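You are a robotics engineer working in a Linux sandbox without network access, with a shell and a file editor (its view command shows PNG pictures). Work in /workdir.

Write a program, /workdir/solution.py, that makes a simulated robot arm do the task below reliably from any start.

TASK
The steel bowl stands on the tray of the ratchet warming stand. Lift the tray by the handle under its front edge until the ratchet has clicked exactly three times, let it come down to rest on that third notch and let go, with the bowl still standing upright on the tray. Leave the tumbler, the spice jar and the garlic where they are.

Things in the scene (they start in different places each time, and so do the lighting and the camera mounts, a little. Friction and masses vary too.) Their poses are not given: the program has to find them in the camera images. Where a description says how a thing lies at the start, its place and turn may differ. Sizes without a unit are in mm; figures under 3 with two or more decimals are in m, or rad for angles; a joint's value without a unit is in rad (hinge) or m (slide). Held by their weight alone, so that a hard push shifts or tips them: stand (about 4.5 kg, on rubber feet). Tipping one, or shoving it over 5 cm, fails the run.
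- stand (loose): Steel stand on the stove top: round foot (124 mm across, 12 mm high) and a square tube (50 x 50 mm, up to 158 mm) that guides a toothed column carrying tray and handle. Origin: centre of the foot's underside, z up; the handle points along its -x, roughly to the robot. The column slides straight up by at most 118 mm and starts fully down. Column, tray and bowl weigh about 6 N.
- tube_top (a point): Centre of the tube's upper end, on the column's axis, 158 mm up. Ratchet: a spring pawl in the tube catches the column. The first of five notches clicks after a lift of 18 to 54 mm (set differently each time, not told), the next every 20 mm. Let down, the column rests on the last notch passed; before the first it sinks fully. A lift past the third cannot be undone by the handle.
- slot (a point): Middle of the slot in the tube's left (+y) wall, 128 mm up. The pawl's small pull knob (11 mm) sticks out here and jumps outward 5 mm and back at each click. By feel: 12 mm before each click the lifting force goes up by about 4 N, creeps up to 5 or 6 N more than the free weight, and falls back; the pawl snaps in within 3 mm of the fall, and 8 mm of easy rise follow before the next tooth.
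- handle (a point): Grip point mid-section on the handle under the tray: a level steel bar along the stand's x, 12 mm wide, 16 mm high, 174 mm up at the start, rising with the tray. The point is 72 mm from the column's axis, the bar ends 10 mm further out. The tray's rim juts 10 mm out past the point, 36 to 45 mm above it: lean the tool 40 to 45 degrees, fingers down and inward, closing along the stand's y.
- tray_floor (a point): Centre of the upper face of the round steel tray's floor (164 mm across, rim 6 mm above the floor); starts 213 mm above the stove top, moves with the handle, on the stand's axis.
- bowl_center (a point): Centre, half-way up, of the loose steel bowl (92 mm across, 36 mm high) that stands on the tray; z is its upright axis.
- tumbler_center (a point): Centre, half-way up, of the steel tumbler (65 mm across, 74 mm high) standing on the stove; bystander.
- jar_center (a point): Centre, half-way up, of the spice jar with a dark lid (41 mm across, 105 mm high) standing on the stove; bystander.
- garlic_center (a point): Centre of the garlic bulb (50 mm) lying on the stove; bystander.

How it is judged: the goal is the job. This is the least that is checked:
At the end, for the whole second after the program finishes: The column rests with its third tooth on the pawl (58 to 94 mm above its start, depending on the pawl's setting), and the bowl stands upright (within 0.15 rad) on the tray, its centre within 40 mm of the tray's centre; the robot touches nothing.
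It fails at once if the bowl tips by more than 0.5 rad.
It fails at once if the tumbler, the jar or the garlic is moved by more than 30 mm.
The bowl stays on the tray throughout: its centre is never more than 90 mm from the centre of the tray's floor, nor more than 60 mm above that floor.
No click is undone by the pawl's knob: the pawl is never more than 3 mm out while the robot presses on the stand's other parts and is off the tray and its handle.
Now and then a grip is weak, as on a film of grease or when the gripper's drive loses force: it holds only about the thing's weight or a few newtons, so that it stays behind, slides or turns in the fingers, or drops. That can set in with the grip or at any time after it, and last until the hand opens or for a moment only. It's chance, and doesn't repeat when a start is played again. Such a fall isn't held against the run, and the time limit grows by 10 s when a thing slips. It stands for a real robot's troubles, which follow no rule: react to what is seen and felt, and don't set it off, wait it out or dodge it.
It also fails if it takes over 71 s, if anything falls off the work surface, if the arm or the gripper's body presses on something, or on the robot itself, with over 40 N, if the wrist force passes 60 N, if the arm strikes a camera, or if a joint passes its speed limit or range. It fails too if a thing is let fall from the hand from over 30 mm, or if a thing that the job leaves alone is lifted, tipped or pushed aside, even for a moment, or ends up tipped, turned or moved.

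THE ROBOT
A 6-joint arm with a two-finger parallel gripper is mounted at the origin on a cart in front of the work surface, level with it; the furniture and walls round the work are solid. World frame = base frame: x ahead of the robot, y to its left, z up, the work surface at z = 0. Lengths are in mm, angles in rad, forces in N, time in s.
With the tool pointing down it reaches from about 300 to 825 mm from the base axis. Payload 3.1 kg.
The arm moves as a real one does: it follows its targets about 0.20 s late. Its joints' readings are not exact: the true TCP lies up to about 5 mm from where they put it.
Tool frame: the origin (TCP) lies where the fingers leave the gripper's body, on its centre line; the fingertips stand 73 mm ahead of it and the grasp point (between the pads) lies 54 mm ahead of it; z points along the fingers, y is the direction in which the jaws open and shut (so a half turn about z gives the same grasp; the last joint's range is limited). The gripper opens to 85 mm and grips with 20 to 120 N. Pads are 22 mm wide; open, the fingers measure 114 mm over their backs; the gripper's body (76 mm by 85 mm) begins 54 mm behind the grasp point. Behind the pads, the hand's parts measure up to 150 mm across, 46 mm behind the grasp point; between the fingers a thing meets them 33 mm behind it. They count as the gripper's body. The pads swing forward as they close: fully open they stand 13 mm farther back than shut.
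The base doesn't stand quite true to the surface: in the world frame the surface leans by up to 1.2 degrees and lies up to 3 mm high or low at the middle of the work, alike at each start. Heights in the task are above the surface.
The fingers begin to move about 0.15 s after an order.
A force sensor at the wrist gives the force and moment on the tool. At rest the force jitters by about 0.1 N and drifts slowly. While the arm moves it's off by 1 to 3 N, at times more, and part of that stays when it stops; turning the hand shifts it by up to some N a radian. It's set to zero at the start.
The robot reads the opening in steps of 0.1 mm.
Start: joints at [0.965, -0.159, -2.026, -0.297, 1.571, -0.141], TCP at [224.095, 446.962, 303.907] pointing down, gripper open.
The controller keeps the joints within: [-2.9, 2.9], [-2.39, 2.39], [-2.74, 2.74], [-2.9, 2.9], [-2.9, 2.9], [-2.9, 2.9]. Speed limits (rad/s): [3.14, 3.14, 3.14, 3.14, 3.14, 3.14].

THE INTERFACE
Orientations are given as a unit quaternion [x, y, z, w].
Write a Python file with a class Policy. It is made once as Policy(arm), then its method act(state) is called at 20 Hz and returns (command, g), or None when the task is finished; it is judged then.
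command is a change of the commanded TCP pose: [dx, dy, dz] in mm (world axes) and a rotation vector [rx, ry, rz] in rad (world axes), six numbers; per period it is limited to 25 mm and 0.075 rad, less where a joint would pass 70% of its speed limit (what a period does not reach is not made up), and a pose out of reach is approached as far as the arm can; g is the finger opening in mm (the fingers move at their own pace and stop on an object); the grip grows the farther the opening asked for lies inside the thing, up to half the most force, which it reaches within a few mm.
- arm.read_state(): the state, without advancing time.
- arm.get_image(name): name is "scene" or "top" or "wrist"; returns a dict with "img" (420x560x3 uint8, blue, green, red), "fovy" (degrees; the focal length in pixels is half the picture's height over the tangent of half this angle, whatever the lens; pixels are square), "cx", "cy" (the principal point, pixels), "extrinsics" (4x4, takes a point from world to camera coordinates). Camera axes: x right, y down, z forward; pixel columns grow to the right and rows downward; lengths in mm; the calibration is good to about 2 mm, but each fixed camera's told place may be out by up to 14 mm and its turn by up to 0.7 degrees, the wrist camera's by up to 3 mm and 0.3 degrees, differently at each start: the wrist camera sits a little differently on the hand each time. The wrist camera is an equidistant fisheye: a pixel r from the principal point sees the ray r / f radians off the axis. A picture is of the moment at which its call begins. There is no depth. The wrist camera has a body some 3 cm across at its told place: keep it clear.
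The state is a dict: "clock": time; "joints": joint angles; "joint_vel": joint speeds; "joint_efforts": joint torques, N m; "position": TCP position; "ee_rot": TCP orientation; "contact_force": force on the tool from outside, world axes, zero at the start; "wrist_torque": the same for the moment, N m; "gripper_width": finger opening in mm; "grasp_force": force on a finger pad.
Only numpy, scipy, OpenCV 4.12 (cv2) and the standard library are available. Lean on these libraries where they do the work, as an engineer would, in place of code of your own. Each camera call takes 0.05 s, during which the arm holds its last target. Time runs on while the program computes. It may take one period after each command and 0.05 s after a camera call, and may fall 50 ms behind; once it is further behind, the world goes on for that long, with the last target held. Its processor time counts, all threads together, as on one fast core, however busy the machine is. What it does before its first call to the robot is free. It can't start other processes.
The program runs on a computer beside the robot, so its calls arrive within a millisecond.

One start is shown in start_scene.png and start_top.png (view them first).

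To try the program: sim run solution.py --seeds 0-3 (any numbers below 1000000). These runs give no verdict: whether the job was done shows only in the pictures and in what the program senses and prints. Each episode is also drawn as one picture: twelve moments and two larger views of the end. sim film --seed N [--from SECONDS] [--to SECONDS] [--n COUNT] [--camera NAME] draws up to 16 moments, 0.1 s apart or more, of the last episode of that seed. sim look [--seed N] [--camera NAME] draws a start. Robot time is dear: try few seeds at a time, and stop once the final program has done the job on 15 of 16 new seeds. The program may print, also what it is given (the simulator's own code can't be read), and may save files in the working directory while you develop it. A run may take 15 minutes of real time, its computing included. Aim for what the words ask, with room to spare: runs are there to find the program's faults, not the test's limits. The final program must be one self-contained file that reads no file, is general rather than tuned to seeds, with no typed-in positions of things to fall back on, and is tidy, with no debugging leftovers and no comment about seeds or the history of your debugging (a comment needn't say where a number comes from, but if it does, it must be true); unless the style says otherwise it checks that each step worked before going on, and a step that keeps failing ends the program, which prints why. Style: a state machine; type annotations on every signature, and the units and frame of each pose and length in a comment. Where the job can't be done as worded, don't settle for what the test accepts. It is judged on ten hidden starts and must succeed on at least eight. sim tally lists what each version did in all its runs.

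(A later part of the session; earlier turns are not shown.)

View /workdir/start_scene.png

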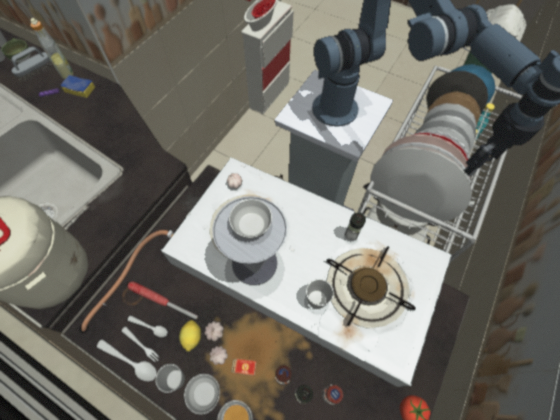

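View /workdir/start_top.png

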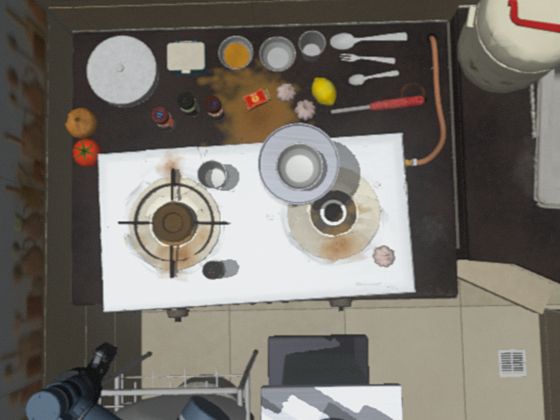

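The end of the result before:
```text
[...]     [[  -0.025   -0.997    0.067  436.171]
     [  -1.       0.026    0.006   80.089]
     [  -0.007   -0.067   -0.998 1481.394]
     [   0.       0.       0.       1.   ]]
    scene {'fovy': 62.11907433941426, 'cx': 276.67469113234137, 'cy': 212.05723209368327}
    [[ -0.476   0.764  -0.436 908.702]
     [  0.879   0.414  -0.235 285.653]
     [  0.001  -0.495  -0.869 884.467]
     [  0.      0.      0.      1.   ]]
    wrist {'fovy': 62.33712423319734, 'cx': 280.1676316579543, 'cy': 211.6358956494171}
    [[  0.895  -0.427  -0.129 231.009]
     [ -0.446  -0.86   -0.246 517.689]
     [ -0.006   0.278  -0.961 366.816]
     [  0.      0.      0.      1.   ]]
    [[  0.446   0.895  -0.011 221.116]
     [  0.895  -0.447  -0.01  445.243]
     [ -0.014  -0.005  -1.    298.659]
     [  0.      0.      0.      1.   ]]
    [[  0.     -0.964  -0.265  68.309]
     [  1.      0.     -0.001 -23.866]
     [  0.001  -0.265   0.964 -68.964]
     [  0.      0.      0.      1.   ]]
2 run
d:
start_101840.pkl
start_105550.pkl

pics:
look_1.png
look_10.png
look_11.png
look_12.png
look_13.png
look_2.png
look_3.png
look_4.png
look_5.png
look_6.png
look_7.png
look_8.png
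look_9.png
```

```bash
cd /workdir; cat > common.py <<'E'
import numpy as np, cv2, pickle
from scipy.spatial.transform import Rotation as R
np.set_printoptions(precision=3,suppress=True,linewidth=150)
def project(v,P,fish):
    E=v['extrinsics'];c=P@E[:3,:3].T+E[:3,3]
    f=210/np.tan(np.radians(v['fovy'])/2)
    if fish:
        r=np.hypot(c[...,0],c[...,1])+1e-9;k=f*np.arctan2(r,c[...,2])/r
    else: k=f/c[...,2]
    return np.stack([v['cx']+k*c[...,0],v['cy']+k*c[...,1]],-1)
def ringmap(v):
    xs=np.arange(200,900,2.);ys=np.arange(-450,450,2.)
    P=np.stack([*np.meshgrid(xs,ys,indexing='ij'),np.full((len(xs),len(ys)),219.)],-1)
    uv=project(v,P,False).astype(np.float32)
    g=cv2.remap(cv2.cvtColor(v['img'],cv2.COLOR_BGR2GRAY).astype(np.float32),uv,None,cv2.INTER_LINEAR,borderMode=cv2.BORDER_REPLICATE)
    z=cv2.Sobel(g,-1,1,0)+1j*cv2.Sobel(g,-1,0,1)
    o=z*z/(abs(z)**2+20**2)
    a=np.arange(-46,47)*2.;k=a[None]+1j*a[:,None]
    w=np.exp(-.5*((abs(k)-82)/2)**2);w/=w.sum();K=w*np.exp(2j*np.angle(k))
    return cv2.filter2D(o.real,-1,K.real)+cv2.filter2D(o.imag,-1,K.imag),P
def find(top,scene):
    a,P=ringmap(top);b,_=ringmap(scene)
    s=a+cv2.dilate(b,np.ones((41,41)))
    i=np.unravel_index(s.argmax(),s.shape)
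    m=np.linalg.norm(P-P[i],axis=-1)<55
    j=np.unravel_index((b*m).argmax(),s.shape)
    print('tray',P[i],a[i],(a*~m).max(),P[j],b[j],(b*~m).max())
    return (P[i]+P[j])[:2]/2
def toolrot(yaw,lean):
    return R.from_euler('ZYX',[yaw,-lean,np.pi])
E
python3 -c "
from common import *
import glob
for f in glob.glob('d/start*'):
    d=pickle.load(open(f,'rb'));find(d['top'],d['scene'])
print(toolrot(0,.7).as_matrix())
"
cat common.py > probe1.py; cat >> probe1.py <<'E'
class Policy:
    def __init__(s,arm): s.arm=arm;s.g=s.run();s.log=[];s.views=[]
    def act(s,st):
        s.st=st;s.log.append(st);return next(s.g,None)
    def move(s,p,r,T):
        p0,r0=s.p.copy(),s.r;dr=(r*r0.inv()).as_rotvec();n=int(T*20);u0=0
        for i in range(1,n+1):
            u=.5-.5*np.cos(np.pi*i/n);yield np.r_[(p-p0),dr]*(u-u0),85;u0=u
        s.p=np.array(p,float);s.r=r
        for i in range(10): yield np.zeros(6),85
        print(s.st['clock'],s.st['position']-s.p,(R.from_quat(s.st['ee_rot'])*r.inv()).as_rotvec(),s.st['joints'],s.st['contact_force'])
        s.views.append((s.arm.get_image('wrist'),s.st))
    def run(s):
        s.p=s.st['position'];s.r=R.from_quat(s.st['ee_rot'])
        c=find(s.arm.get_image('top'),s.arm.get_image('scene'))
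        yield from s.move(np.array([380,200,380.]),toolrot(-.3,.3),3)
        yield from s.move(np.array([400,c[1],380.]),toolrot(0,.6),2)
        yield from s.move(np.array([c[0]-170,c[1],300.]),toolrot(0,.7),2)
        pickle.dump((c,s.log,s.views),open('d/p1.pkl','wb'))
E
```

```text
tray [568.  72. 219.] 0.5779135 0.51579773 [570.  64. 219.] 0.82623434 0.4619764
tray [504. 104. 219.] 0.55570245 0.5182324 [506.  92. 219.] 0.7627937 0.38025907
[[ 0.765 -0.     0.644]
 [ 0.    -1.    -0.   ]
 [ 0.644  0.    -0.765]]
```

```bash
cd /workdir; sim run probe1.py --seeds 5; python3 -c "
from common import *
c,l,v=pickle.load(open('d/p1.pkl','rb'))
cv2.imwrite('t.png',np.hstack([a['img'] for a,b in v]))"; ls pics
```

View /workdir/t.png

```text
seed 5: ran (10.05 s)
  peaks (forces smoothed over 0.04 s; joint_speed as a share of its limit): {'wrist_N': 0.73, 'joint_speed': 0.15}
  printed:
    tray [504. 104. 219.] 0.55570245 0.5182324 [506.  92. 219.] 0.7627937 0.38025907
    3.6 [2.854 1.746 5.328] [-0.008 -0.012 -0.003] [ 0.397 -0.498 -2.191 -0.362  1.367  0.675] [ 1.323 -0.686  0.067]
    6.15 [2.923 1.748 5.437] [-0.003 -0.014 -0.005] [ 0.096 -0.586 -2.497 -0.952  1.51   0.081] [-0.63  -0.518  0.059]
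    8.7 [26.749 11.43  24.707] [-0.007  0.004 -0.009] [ 0.153 -0.553 -2.742 -1.308  1.462  0.12 ] [-0.932 -0.616 -0.045]
seed 5 drawn, picture: /workdir/pics/film_3_5.png
1 run
film_3_5.png
look_1.png
look_10.png
look_11.png
look_12.png
look_13.png
look_2.png
look_3.png
look_4.png
look_5.png
look_6.png
look_7.png
look_8.png
look_9.png
```

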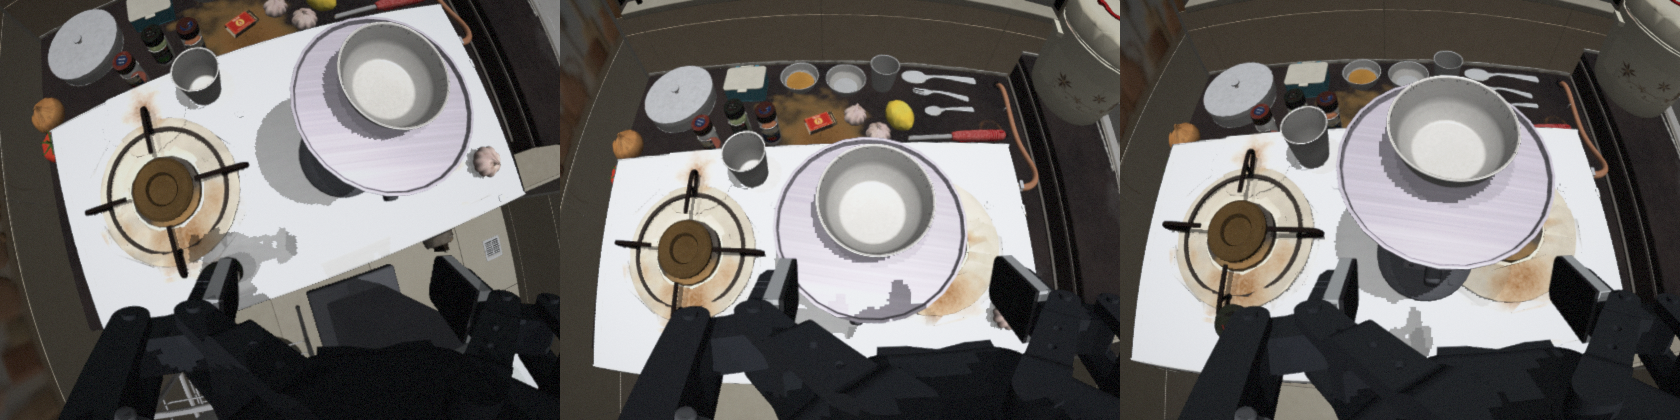

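```bash
cd /workdir; cat > fit.py <<'E'
from common import *
from scipy.optimize import least_squares
import itertools
c,l,v=pickle.load(open('d/p1.pkl','rb'))
for s in l[:8]+l[58:74]: print(s['clock'],s['position'],s['contact_force'])
Q=np.array([s['joints'] for s in l]);P=np.array([s['position'] for s in l]);Rs=R.from_quat([s['ee_rot'] for s in l])
best=[]
for a5,a6 in itertools.product(range(3),range(3)):
  for sg in itertools.product([1,-1],repeat=5):
    ax=[np.eye(3)[2]]+[np.eye(3)[a]*s for a,s in zip([1,1,1,a5,a6],sg)]
    r=R.identity(len(Q));rs=[]
    for i in range(6): r=r*R.from_rotvec(Q[:,i:i+1]*ax[i]);rs.append(r)
    t=r.inv()*Rs;best.append(((t*t.mean().inv()).magnitude().max(),ax,t.mean().as_matrix(),rs))
best.sort(key=lambda b:b[0])
for e,ax,t,rs in best[:4]:
    print(e,ax,t)
    A=np.concatenate([r.as_matrix() for r in rs],2).reshape(-1,18)
    x=np.linalg.lstsq(A,P.ravel(),rcond=1e-6)[0];print(x.reshape(6,3),abs(A@x-P.ravel()).max())
E
python3 fit.py
```

View /workdir/pics/film_3_5.png

```text
0.0 [221.116 445.243 298.659] [0. 0. 0.]
0.15 [221.134 445.232 298.704] [ 0.045 -0.115  0.052]
0.2 [221.112 445.228 298.708] [ 0.033 -0.087  0.076]
0.25 [221.114 445.211 298.801] [ 0.055 -0.31  -0.084]
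0.3 [221.088 445.169 299.08 ] [ 0.    -0.047 -0.124]
0.35 [221.108 445.08  299.65 ] [-0.41   0.166 -0.266]
0.4 [221.666 444.965 300.849] [-0.177  0.095 -0.001]
0.45 [222.519 444.657 302.569] [-0.336  0.138  0.105]
3.0 [378.355 207.862 380.925] [ 1.734 -1.448  0.577]
3.05 [379.59  206.187 382.067] [ 1.579 -0.903 -0.064]
3.1 [380.569 204.817 382.936] [ 1.378 -0.73   0.46 ]
3.15 [381.321 203.762 383.633] [ 1.382 -1.203  0.387]
3.2 [381.863 203.016 384.143] [ 1.785 -1.083  0.702]
3.25 [382.219 202.523 384.504] [ 1.448 -0.73   0.586]
3.3 [382.449 202.221 384.751] [ 1.345 -0.772  0.675]
3.35 [382.601 202.024 384.941] [ 1.489 -0.681  0.332]
3.4 [382.699 201.907 385.065] [ 1.369 -0.792  0.188]
3.45 [382.766 201.833 385.169] [ 1.325 -0.853  0.186]
3.5 [382.805 201.793 385.238] [ 1.443 -0.817  0.047]
3.55 [382.83  201.769 385.3  ] [ 1.459 -0.853  0.055]
3.6 [382.854 201.746 385.328] [ 1.323 -0.686  0.067]
3.7 [382.881 201.726 385.376] [ 1.445 -0.668  0.102]
3.75 [382.901 201.703 385.393] [ 1.437 -0.737  0.113]
3.8 [382.986 201.641 385.508] [ 1.426 -0.831  0.009]
3.1883896591310143e-15 [array([0., 0., 1.]), array([0., 1., 0.]), array([-0., -1., -0.]), array([0., 1., 0.]), array([0., 0., 1.]), array([-0., -1., -0.])] [[ 0. -1. -0.]
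 [ 0.  0. -1.]
 [ 1.  0.  0.]]
[[  0.     17.573 234.23 ]
 [  0.     17.572 338.05 ]
 [  0.     17.573 356.35 ]
 [ -0.     17.573 103.825]
 [ -0.    -79.955 103.825]
 [ -0.    -79.955  -0.   ]] 2.0463630789890885e-12
0.15543267340336397 [array([0., 0., 1.]), array([0., 1., 0.]), array([-0., -1., -0.]), array([0., 1., 0.]), array([-0., -1., -0.]), array([-0., -0., -1.])] [[ 0.99  -0.012  0.139]
 [-0.004 -0.998 -0.057]
 [ 0.14   0.056 -0.989]]
[[  0.305  11.703 229.858]
 [ -1.111  11.703 350.837]
 [  1.98   11.703 360.795]
 [196.895  11.703 225.194]
 [-58.226  11.703  15.961]
 [ 40.226   4.188  15.961]] 6.048091787941843
0.15543267340336409 [array([0., 0., 1.]), array([0., 1., 0.]), array([-0., -1., -0.]), array([0., 1., 0.]), array([0., 1., 0.]), array([0., 0., 1.])] [[-0.998 -0.012  0.056]
 [ 0.004 -0.99  -0.14 ]
 [ 0.057 -0.139  0.989]]
[[ -0.299  11.468 228.733]
 [ -1.385  11.468 355.153]
 [  1.734  11.468 362.573]
 [133.157  11.468 186.78 ]
 [ 19.467  11.468  17.334]
 [-39.854   5.348  17.334]] 5.9859892542019395
0.1573831579128005 [array([0., 0., 1.]), array([0., 1., 0.]), array([-0., -1., -0.]), array([0., 1., 0.]), array([-1., -0., -0.]), array([1., 0., 0.])] [[-0.043 -0.097  0.994]
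 [-0.993 -0.107 -0.054]
 [ 0.112 -0.989 -0.092]]
[[  -7.84    12.361  232.903]
 [  14.874   12.361  344.272]
 [   2.749   12.361  359.878]
 [  54.65    12.361   38.991]
 [  54.65  -161.06    20.836]
 [  54.65     0.84     0.029]] 1.195442006402402
```

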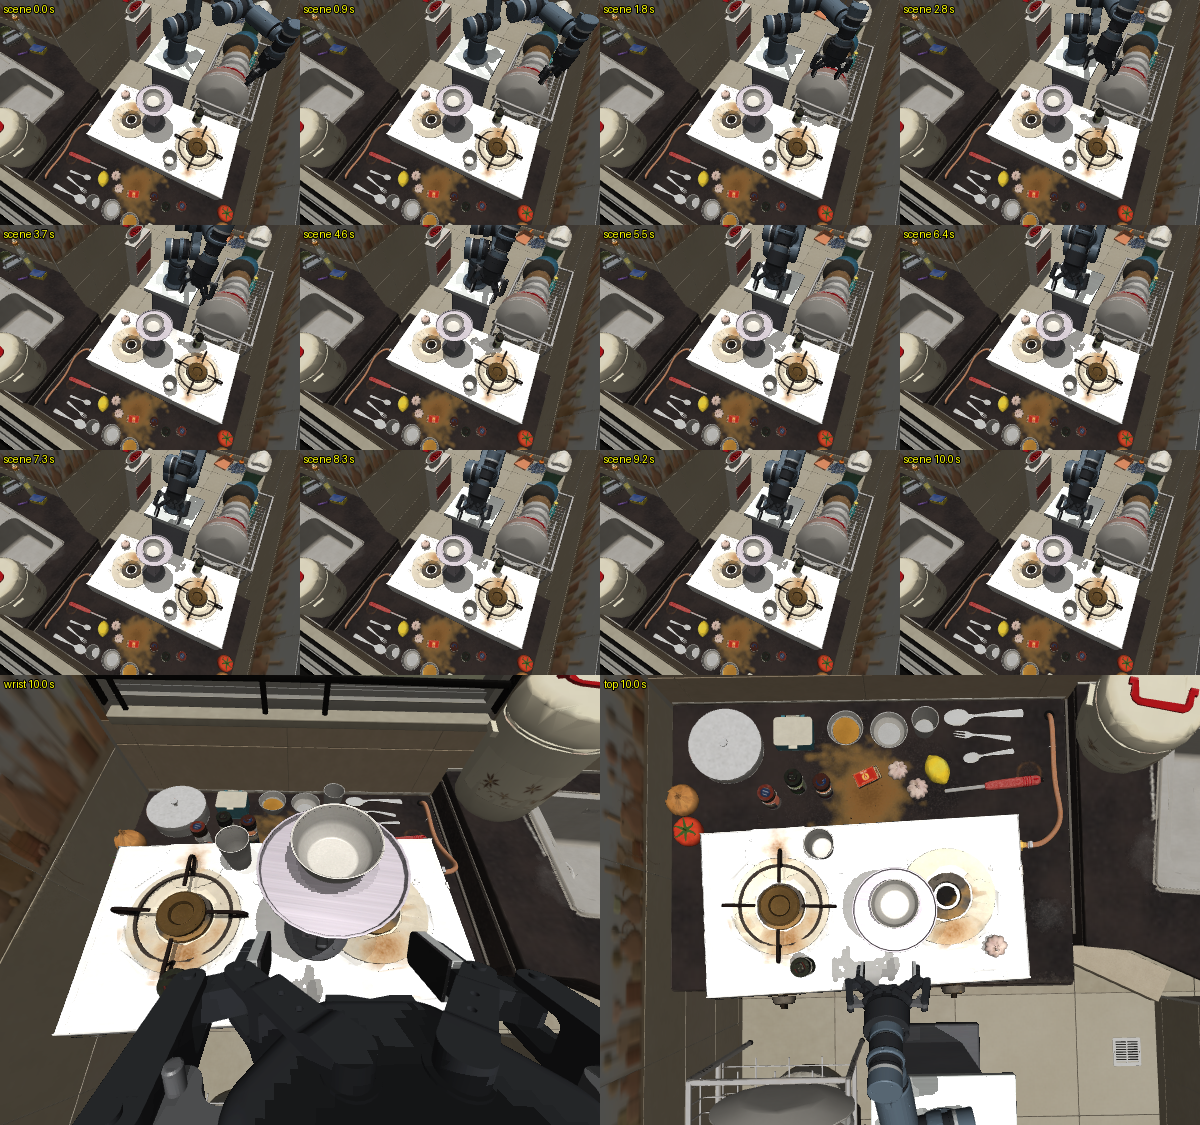

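```bash
cd /workdir; cat >> common.py <<'E'
def ik(p,r):
    M=r.as_matrix();w=p-159.91*M[:,2]
    q1=np.arctan2(w[1],w[0])-np.arcsin(70.29/np.hypot(*w[:2]))
    B=R.from_euler('z',-q1);w=B.apply(w);z=B.apply(M[:,2]);x=B.apply(M[:,0])
    q5=np.arccos(-z[1]);ph=np.arctan2(-z[2],z[0])
    up=np.array([np.sin(ph),0,np.cos(ph)])
    q6=np.arctan2(np.cross(up,x)@z,up@x)
    j=w-207.65*up;a,b=j[0],j[2]-234.23
    e=np.arccos(np.clip((a*a+b*b-338.05**2-356.35**2)/(2*338.05*356.35),-1,1))
    q2=np.arctan2(a,b)-np.arctan2(356.35*np.sin(e),338.05+356.35*np.cos(e))
    return np.array([q1,q2,-e,ph-q2-e,q5,q6]),j
CAM=np.array([68.3,-23.9,-69.])
def viewpose(c,az,dist,h,lean):
    yaw=np.arctan2(c[1],c[0])*0+az;r=toolrot(yaw,lean)
    cam=np.r_[c[0]-30-dist*np.cos(yaw),c[1]-dist*np.sin(yaw),h]
    return cam-r.apply(CAM),r
E
python3 -c "
from common import *
c,l,v=pickle.load(open('d/p1.pkl','rb'))
s=l[70];print(ik(s['position'],R.from_quat(s['ee_rot'])),s['joints'])
for c in [(495,100),(500,0),(500,-80),(620,-80),(620,120)]:
  print(c)
  for a in [(-1.1,220,310,.95),(-.7,200,300,1.0),(-.5,180,290,1.1),(0,150,290,1.1),(0,170,260,1.25)]:
    p,r=viewpose(c,*a);print(' ',a,p,*ik(p,r),p+r.apply([0,0,73]))
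  for yaw in(-.4,0,.4):
    for lean in (.75,.9,1.05):
      r=toolrot(yaw,lean);print('   g',yaw,lean,np.array([ik(np.r_[c[0]-72*np.cos(yaw),c[1]-72*np.sin(yaw),174+h]-r.apply([0,0,54]),r)[0][2] for h in(0,50,100)]))
cv2.imwrite('t.png',cv2.resize(((v[2][0]['img'][180:330,220:420]/255.)**.5*255).astype('uint8'),None,fx=5,fy=5,interpolation=cv2.INTER_CUBIC))
"
```

View /workdir/t.png

```text
(array([ 0.397, -0.498, -2.191, -0.362,  1.367,  0.675]), array([192.102,  70.29 , 487.954])) [ 0.397 -0.498 -2.191 -0.362  1.367  0.675]
(495, 100)
  (-1.1, 220, 310, 0.95) [351.346 270.612 214.308] [ 0.778 -0.051 -2.163 -0.142  0.683  2.07 ] [288.234  70.29  388.136] [378.281 217.693 171.845]
  (-0.7, 200, 300, 1.0) [312.818 196.933 205.247] [ 0.733 -0.017 -2.729 -1.352  0.585  1.32 ] [142.707  70.29  248.244] [359.8   157.36  165.805]
  (-0.5, 180, 290, 1.1) [322.354 150.694 197.832] [ 0.597  0.796 -2.659 -2.615  0.655  0.724] [131.683  70.29  131.726] [379.448 119.503 164.72 ]
  (0, 150, 290, 1.1) [345.513  76.1   197.832] [ 0.028  1.105 -2.603 -3.237  1.545  0.013] [110.864  70.29   85.323] [410.571  76.1   164.72 ]
  (0, 170, 260, 1.25) [338.943  76.1   173.427] [ 0.031  1.316 -2.433 -3.427  1.542  0.01 ] [123.945  70.29   26.803] [408.219  76.1   150.409]
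   g -0.4 0.75 [-2.651 -2.646 -2.6  ]
   g -0.4 0.9 [-2.609 -2.642 -2.633]
   g -0.4 1.05 [-2.517 -2.581 -2.609]
   g 0 0.75 [-2.736 -2.757 -2.725]
   g 0 0.9 [-2.672 -2.735 -2.751]
   g 0 1.05 [-2.57  -2.66  -2.716]
   g 0.4 0.75 [-2.781 -2.788 -2.738]
   g 0.4 0.9 [-2.735 -2.792 -2.792]
   g 0.4 1.05 [-2.638 -2.728 -2.778]
(500, 0)
  (-1.1, 220, 310, 0.95) [356.346 170.612 214.308] [ 0.596 -0.232 -2.469 -0.493  0.632  1.784] [202.347  70.29  342.998] [383.281 117.693 171.845]
  (-0.7, 200, 300, 1.0) [317.818  96.933 205.247] [ 0.456  0.492 -2.824 -2.306  0.692  0.887] [ 97.934  70.29  181.214] [364.8    57.36  165.805]
  (-0.5, 180, 290, 1.1) [327.354  50.694 197.832] [ 0.228  1.049 -2.642 -3.093  0.936  0.384] [106.979  70.29   98.783] [384.448  19.503 164.72 ]
  (0, 150, 290, 1.1) [350.513 -23.9   197.832] [-0.457  1.138 -2.641 -3.263  1.975 -0.219] [94.782 70.29  89.741] [415.571 -23.9   164.72 ]
  (0, 170, 260, 1.25) [343.943 -23.9   173.427] [-0.495  1.352 -2.465 -3.456  2.039 -0.169] [107.109  70.29   29.59 ] [413.219 -23.9   150.409]
   g -0.4 0.75 [-2.713 -2.725 -2.688]
   g -0.4 0.9 [-2.653 -2.707 -2.713]
   g -0.4 1.05 [-2.55  -2.632 -2.678]
   g 0 0.75 [-2.779 -2.8   -2.762]
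   g 0 0.9 [-2.717 -2.785 -2.8  ]
   g 0 1.05 [-2.614 -2.71  -2.771]
   g 0.4 0.75 [-2.788 -2.768 -2.697]
   g 0.4 0.9 [-2.777 -2.806 -2.774]
   g 0.4 1.05 [-2.704 -2.777 -2.8  ]
(500, -80)
  (-1.1, 220, 310, 0.95) [356.346  90.612 214.308] [ 0.412 -0.245 -2.684 -0.95   0.623  1.469] [148.203  70.29  290.231] [383.281  37.693 171.845]
  (-0.7, 200, 300, 1.0) [317.818  16.933 205.247] [ 0.15   0.863 -2.788 -2.879  0.886  0.552] [ 83.17   70.29  142.831] [364.8   -22.64  165.805]
  (-0.5, 180, 290, 1.1) [327.354 -29.306 197.832] [-0.158  1.147 -2.636 -3.288  1.267  0.16 ] [94.943 70.29  87.68 ] [384.448 -60.497 164.72 ]
  (0, 150, 290, 1.1) [ 350.513 -103.9    197.832] [-0.77   1.056 -2.657 -3.096  2.24  -0.415] [101.501  70.29  100.99 ] [ 415.571 -103.9    164.72 ]
  (0, 170, 260, 1.25) [ 343.943 -103.9    173.427] [-0.823  1.298 -2.473 -3.317  2.34  -0.328] [115.689  70.29   37.287] [ 413.219 -103.9    150.409]
   g -0.4 0.75 [-2.725 -2.745 -2.713]
   g -0.4 0.9 [-2.662 -2.723 -2.737]
   g -0.4 1.05 [-2.561 -2.648 -2.702]
   g 0 0.75 [-2.774 -2.785 -2.74 ]
   g 0 0.9 [-2.725 -2.784 -2.789]
   g 0 1.05 [-2.626 -2.717 -2.77 ]
   g 0.4 0.75 [-2.728 -2.687 -2.607]
   g 0.4 0.9 [-2.751 -2.744 -2.687]
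   g 0.4 1.05 [-2.724 -2.761 -2.744]
(620, -80)
  (-1.1, 220, 310, 0.95) [476.346  90.612 214.308] [ 0.308  0.211 -2.378 -1.241  0.639  1.296] [257.804  70.29  261.428] [503.281  37.693 171.845]
  (-0.7, 200, 300, 1.0) [437.818  16.933 205.247] [ 0.098  0.69  -2.486 -2.432  0.924  0.506] [202.864  70.29  138.822] [484.8   -22.64  165.805]
  (-0.5, 180, 290, 1.1) [447.354 -29.306 197.832] [-0.098  0.911 -2.373 -2.779  1.214  0.191] [216.435  70.29   88.66 ] [504.448 -60.497 164.72 ]
  (0, 150, 290, 1.1) [ 470.513 -103.9    197.832] [-0.513  0.894 -2.336 -2.701  2.023 -0.25 ] [232.088  70.29   91.056] [ 535.571 -103.9    164.72 ]
  (0, 170, 260, 1.25) [ 463.943 -103.9    173.427] [-0.537  1.119 -2.185 -2.935  2.077 -0.185] [246.554  70.29   30.17 ] [ 533.219 -103.9    150.409]
   g -0.4 0.75 [-2.366 -2.377 -2.358]
   g -0.4 0.9 [-2.326 -2.362 -2.37 ]
   g -0.4 1.05 [-2.246 -2.304 -2.336]
   g 0 0.75 [-2.405 -2.415 -2.393]
   g 0 0.9 [-2.372 -2.408 -2.414]
   g 0 1.05 [-2.295 -2.355 -2.388]
   g 0.4 0.75 [-2.364 -2.352 -2.312]
   g 0.4 0.9 [-2.361 -2.375 -2.358]
   g 0.4 1.05 [-2.307 -2.347 -2.359]
(620, 120)
  (-1.1, 220, 310, 0.95) [476.346 290.612 214.308] [ 0.651  0.253 -1.926 -0.362  0.643  1.875] [376.968  70.29  357.895] [503.281 237.693 171.845]
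  (-0.7, 200, 300, 1.0) [437.818 216.933 205.247] [ 0.58   0.42  -2.381 -1.65   0.633  1.065] [256.906  70.29  207.056] [484.8   177.36  165.805]
  (-0.5, 180, 290, 1.1) [447.354 170.694 197.832] [ 0.462  0.794 -2.303 -2.37   0.751  0.577] [256.987  70.29  115.256] [504.448 139.503 164.72 ]
  (0, 150, 290, 1.1) [470.513  96.1   197.832] [ 0.078  0.914 -2.305 -2.747  1.501  0.035] [240.066  70.29   85.424] [535.571  96.1   164.72 ]
  (0, 170, 260, 1.25) [463.943  96.1   173.427] [ 0.082  1.127 -2.161 -2.966  1.493  0.026] [253.321  70.29   26.859] [533.219  96.1   150.409]
   g -0.4 0.75 [-2.272 -2.271 -2.244]
   g -0.4 0.9 [-2.238 -2.262 -2.259]
   g -0.4 1.05 [-2.158 -2.204 -2.226]
   g 0 0.75 [-2.36  -2.371 -2.354]
   g 0 0.9 [-2.32  -2.357 -2.366]
   g 0 1.05 [-2.242 -2.301 -2.334]
   g 0.4 0.75 [-2.384 -2.391 -2.367]
   g 0.4 0.9 [-2.354 -2.388 -2.391]
   g 0.4 1.05 [-2.279 -2.336 -2.366]
```

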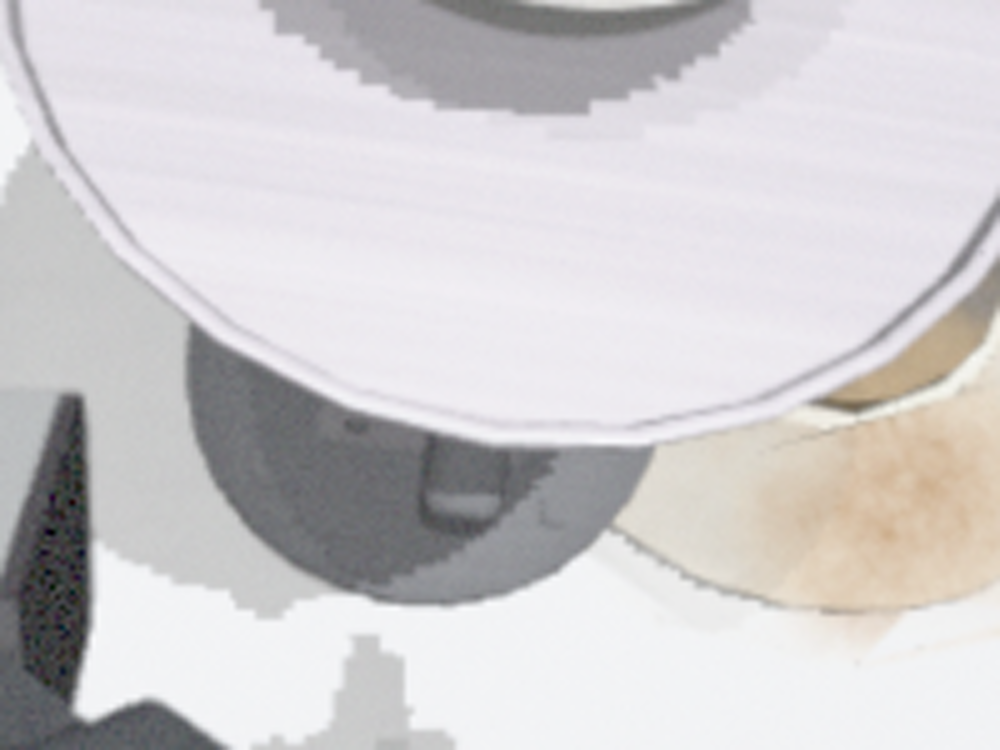

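```bash
cd /workdir; (cat common.py; sed -n '/^class Policy/,/c=find/p' probe1.py; cat <<'E'
        yield from s.move(*viewpose(c,-1.2,170,370,.5),3)
        yield from s.move(*viewpose(c,-1.15,200,300,.9),1.3)
        yield from s.move(*viewpose(c,-.7,150,340,.55),1.3)
        pickle.dump((c,s.log,s.views),open('d/p2_%d_%d.pkl'%tuple(c),'wb'))
E
) > probe2.py; sim run probe2.py --seeds 2-6; python3 -c "
from common import *
import glob
cv2.imwrite('t.png',np.vstack([np.hstack([a['img'][:350] for a,b in pickle.load(open(f,'rb'))[2]]) for f in sorted(glob.glob('d/p2*'))]))"
```

View /workdir/t.png

```text
seed 2: ran (8.65 s)
  peaks (forces smoothed over 0.04 s; joint_speed as a share of its limit): {'wrist_N': 0.69, 'joint_speed': 0.32}
  printed:
    tray [604. 124. 219.] 0.7300061 0.61804575 [592. 134. 219.] 0.6898903 0.4223518
    3.6 [2.823 1.793 5.277] [-0.014 -0.002 -0.004] [ 0.581  0.128 -1.795 -0.23   1.071  1.815] [-3.013  0.385  0.088]
    5.45 [3.067 1.745 5.482] [-0.013 -0.004 -0.005] [ 0.65   0.255 -1.892 -0.283  0.693  1.944] [-3.062  0.459 -0.099]
    7.3 [2.933 1.917 5.004] [-0.012 -0.008 -0.005] [ 0.506 -0.075 -2.348 -0.918  1.045  1.151] [-2.697 -0.287 -0.043]
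seed 3: ran (8.65 s)
  peaks (forces smoothed over 0.04 s; joint_speed as a share of its limit): {'wrist_N': 1.04, 'joint_speed': 0.27}
  printed:
    tray [636. -34. 219.] 0.80557036 0.5855278 [640. -22. 219.] 0.7210841 0.44565344
    3.6 [2.814 1.822 5.205] [-0.014 -0.001 -0.004] [ 0.295  0.019 -2.014 -0.498  1.059  1.488] [-1.076 -2.031  0.477]
    5.45 [3.105 1.727 5.511] [-0.013 -0.004 -0.006] [ 0.365  0.239 -2.187 -0.918  0.659  1.49 ] [-0.854 -1.725  0.957]
    7.3 [3.027 1.918 5.169] [-0.012 -0.008 -0.004] [ 0.128 -0.046 -2.464 -1.248  1.162  0.747] [-0.27  -1.927  0.354]
seed 4: ran (8.65 s)
  peaks (forces smoothed over 0.04 s; joint_speed as a share of its limit): {'wrist_N': 0.84, 'joint_speed': 0.31}
  printed:
    tray [568.  72. 219.] 0.5779135 0.51579773 [570.  64. 219.] 0.82623434 0.4619764
    3.6 [2.817 1.774 5.201] [-0.014 -0.001 -0.004] [ 0.514 -0.044 -1.997 -0.296  1.064  1.739] [ 3.223  5.628 -1.611]
    5.45 [3.071 1.757 5.474] [-0.013 -0.004 -0.005] [ 0.591  0.103 -2.124 -0.433  0.677  1.853] [ 2.897  5.398 -2.943]
    7.3 [2.944 1.917 5.048] [-0.012 -0.008 -0.005] [ 0.406 -0.241 -2.522 -0.981  1.07   1.04 ] [ 1.545  5.196 -1.763]
seed 5: ran (8.65 s)
  peaks (forces smoothed over 0.04 s; joint_speed as a share of its limit): {'wrist_N': 0.79, 'joint_speed': 0.33}
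  printed:
    tray [504. 104. 219.] 0.55570245 0.5182324 [506.  92. 219.] 0.7627937 0.38025907
    3.6 [2.83  1.748 5.188] [-0.014 -0.001 -0.004] [ 0.632 -0.145 -2.049 -0.183  1.078  1.873] [ 2.032 -0.83   0.051]
    5.45 [3.11  1.8   5.506] [-0.012 -0.004 -0.005] [ 0.714  0.003 -2.134 -0.201  0.713  2.038] [ 1.48   1.013 -0.728]
    7.3 [2.873 1.892 4.982] [-0.012 -0.008 -0.004] [ 0.557 -0.452 -2.589 -0.753  1.035  1.208] [ 1.097 -0.338  0.023]
seed 6: ran (8.65 s)
  peaks (forces smoothed over 0.04 s; joint_speed as a share of its limit): {'wrist_N': 1.06, 'joint_speed': 0.27}
  printed:
    tray [628. -54. 219.] 0.76018465 0.5870711 [638. -50. 219.] 0.73066485 0.4487037
    3.6 [2.814 1.831 5.189] [-0.014 -0.001 -0.004] [ 0.254 -0.015 -2.063 -0.537  1.061  1.441] [ 0.188 -7.189  2.17 ]
    5.45 [3.128 1.703 5.517] [-0.013 -0.005 -0.006] [ 0.325  0.235 -2.24  -1.02   0.663  1.424] [ 0.129 -6.558  3.867]
    7.3 [3.025 1.917 5.166] [-0.012 -0.008 -0.004] [ 0.071 -0.061 -2.496 -1.287  1.185  0.69 ] [ 1.736 -5.846  2.564]
seed 2 drawn, picture: /workdir/pics/film_8_2.png
seed 3 drawn, picture: /workdir/pics/film_8_3.png
seed 4 drawn, picture: /workdir/pics/film_8_4.png
seed 5 drawn, picture: /workdir/pics/film_8_5.png
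seed 6 drawn, picture: /workdir/pics/film_8_6.png
5 run
```

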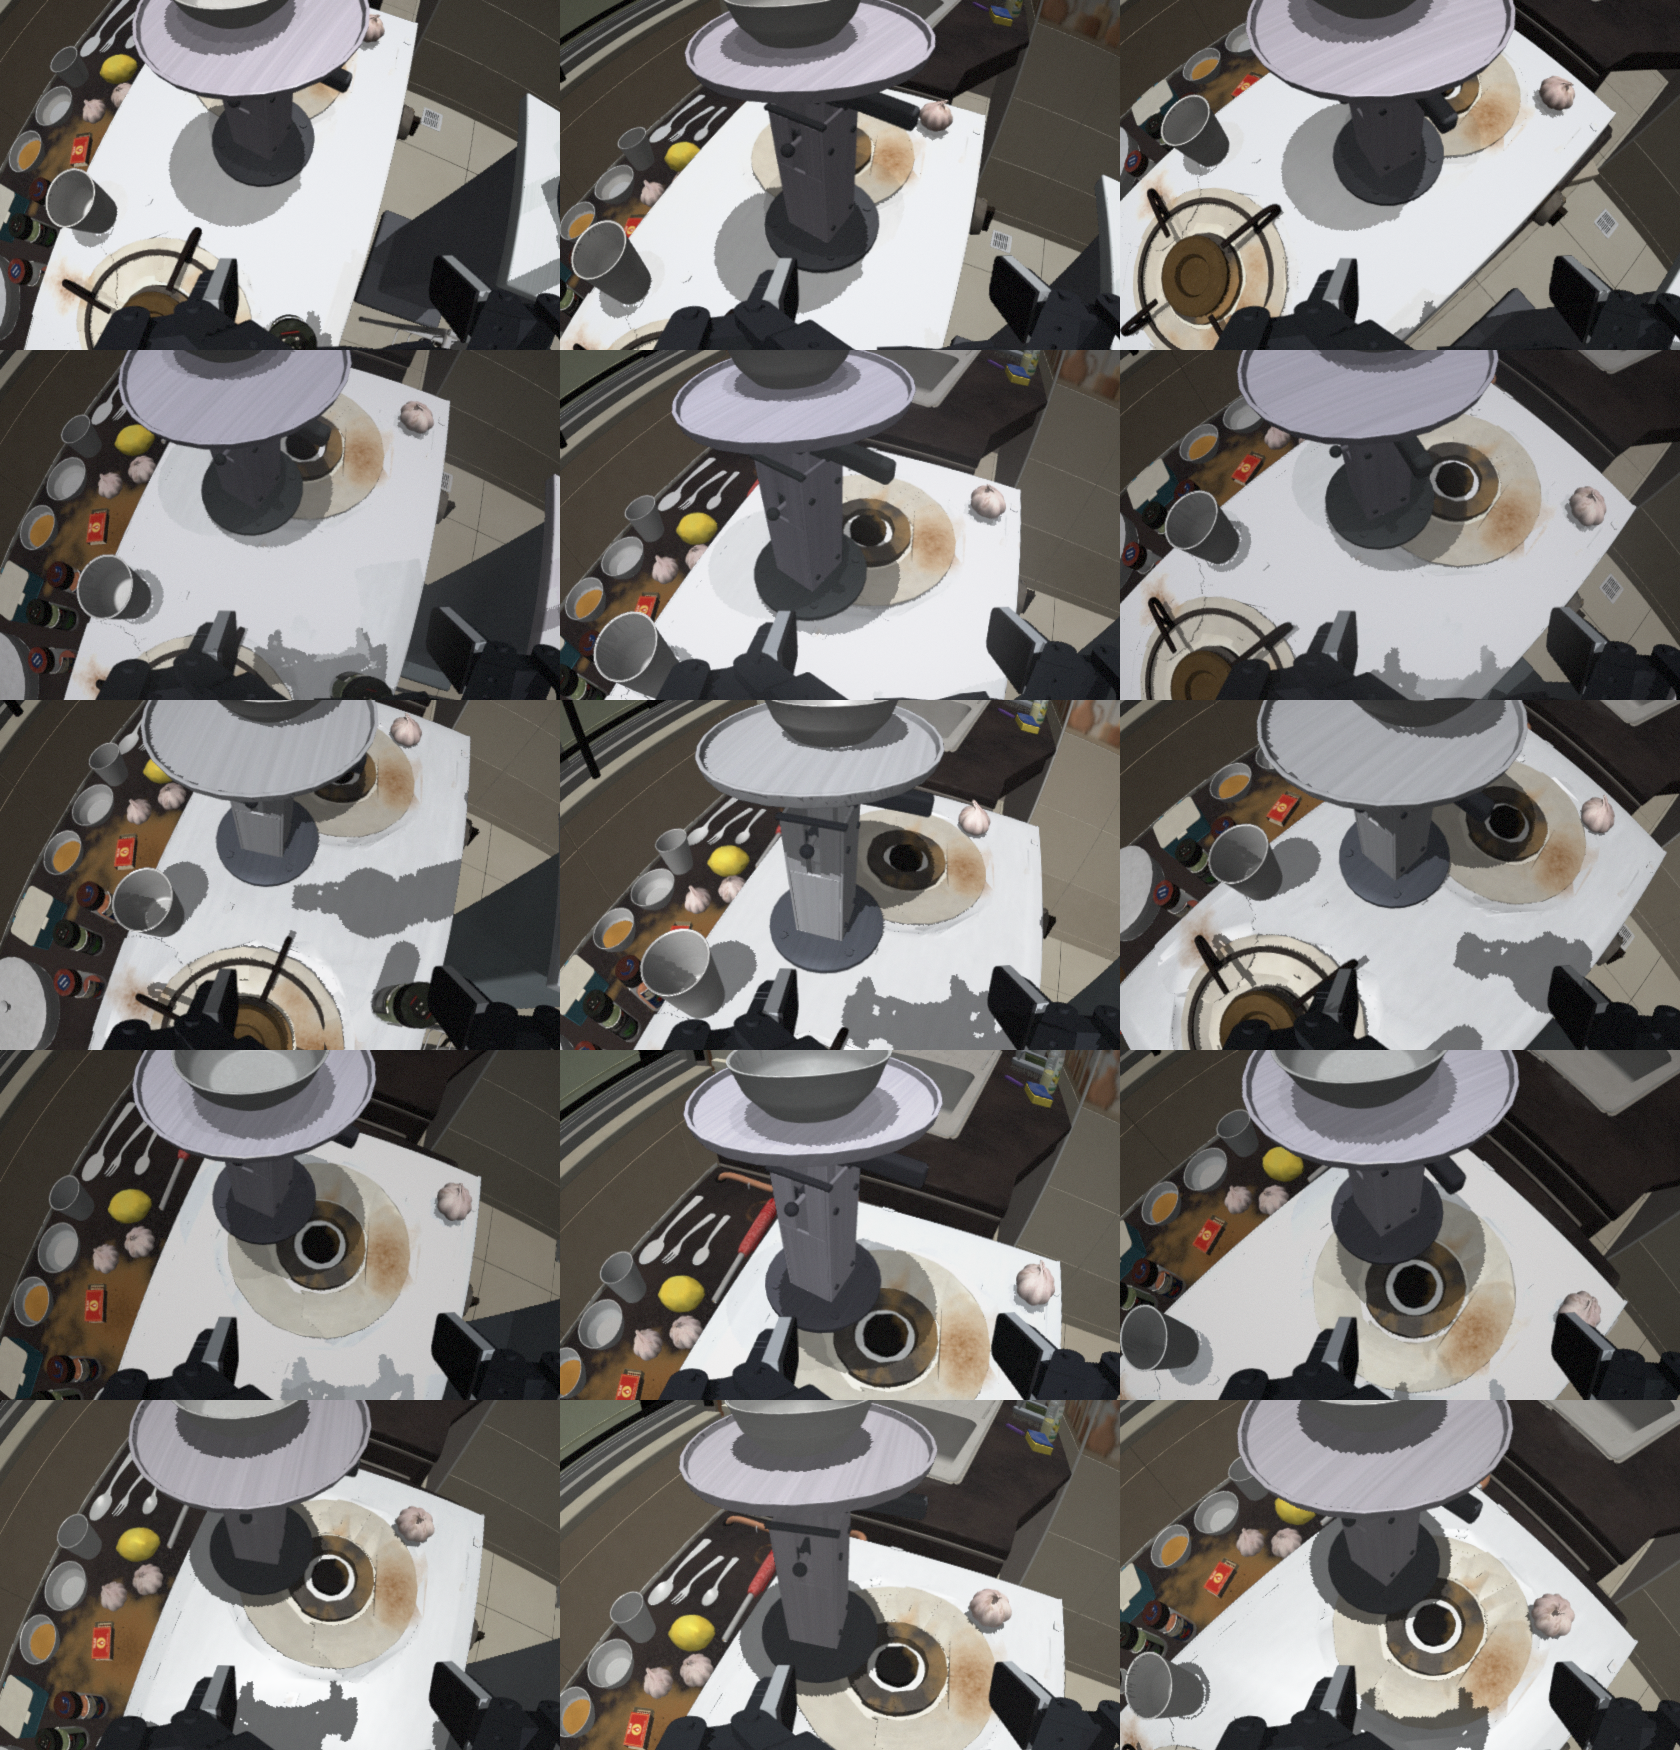

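```bash
cd /workdir; python3 -c "
from common import *
import glob
fs=sorted(glob.glob('d/p2*'))
cv2.imwrite('t.png',np.vstack([cv2.resize(((pickle.load(open(f,'rb'))[2][1][0]['img'][0:170,110:400]/255.)**.6*255).astype('uint8'),None,fx=4.5,fy=4.5,interpolation=cv2.INTER_CUBIC) for f in fs[:2]]))"
time (for s in $(seq 10 49); do f=$(sim look --seed $s --camera top | cut -d' ' -f2); mv $f d/top_$s.png; done)
cat > survey.py <<'E'
from common import *
import glob
ref=[pickle.load(open(f,'rb')) for f in glob.glob('d/start*')][0]['top']
sf=cv2.SIFT_create();k0,d0=sf.detectAndCompute(ref['img'],None)
for s in range(10,50):
    im=cv2.imread(f'd/top_{s}.png');m=np.full((420,560),255,np.uint8);m[120:320,70:420]=0
    k,d=sf.detectAndCompute(im,m)
    ms=[a for a,b in cv2.BFMatcher().knnMatch(d,d0,2) if a.distance<.75*b.distance]
    A,_=cv2.estimateAffinePartial2D(np.float32([k[a.queryIdx].pt for a in ms]),np.float32([k0[a.trainIdx].pt for a in ms]))
    a,P=ringmap(dict(ref,img=cv2.warpAffine(im,A,(560,420))));a*=(P[...,0]<720)&(P[...,1]<230)
    print(s,P[np.unravel_index(a.argmax(),a.shape)][:2],round(a.max(),2))
E
python3 survey.py; sim tally
```

View /workdir/t.png

```text
10 [586. -84.] 0.57
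11 [504. 112.] 0.57
12 [606. 116.] 0.6
13 [548. 128.] 0.6
14 [644. -62.] 0.73
15 [552. 150.] 0.49
16 [630. -10.] 0.69
17 [626.  10.] 0.75
18 [594.  84.] 0.58
19 [610. 120.] 0.66
20 [610.  30.] 0.57
21 [610.  60.] 0.56
22 [626.  34.] 0.65
23 [614. -48.] 0.55
24 [626. -44.] 0.75
25 [624.  14.] 0.58
26 [626.  24.] 0.63
27 [626. 136.] 0.56
28 [620. 118.] 0.62
29 [612. 130.] 0.52
30 [626. -90.] 0.68
31 [624. -84.] 0.73
32 [572.  96.] 0.63
33 [504. 116.] 0.48
34 [560. 120.] 0.53
35 [612. -70.] 0.64
36 [608. -90.] 0.72
37 [620. 128.] 0.64
38 [614. -66.] 0.72
39 [620.  14.] 0.6
40 [614.  80.] 0.66
41 [626.  92.] 0.67
42 [632. -62.] 0.67
43 [610.  16.] 0.57
44 [588. 134.] 0.55
45 [632. -78.] 0.68
46 [634. -74.] 0.72
47 [560.  76.] 0.62
48 [538. 138.] 0.48
49 [604.  60.] 0.56
version 1, probe0.py: 2 runs, on seeds 4-5; peak wrist force 0 N, highest fall 0 mm, largest shift of a thing to be left alone 0 mm
version 2, probe1.py: 1 runs, on seeds 5; peak wrist force 1 N, highest fall 0 mm, largest shift of a thing to be left alone 0 mm
version 3, probe2.py: 5 runs, on seeds 2-6; peak wrist force 1 N, highest fall 0 mm, largest shift of a thing to be left alone 0 mm
The program as it stands hasn't run.

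real	2m1.425s
user	0m1.218s
sys	0m0.385s
```

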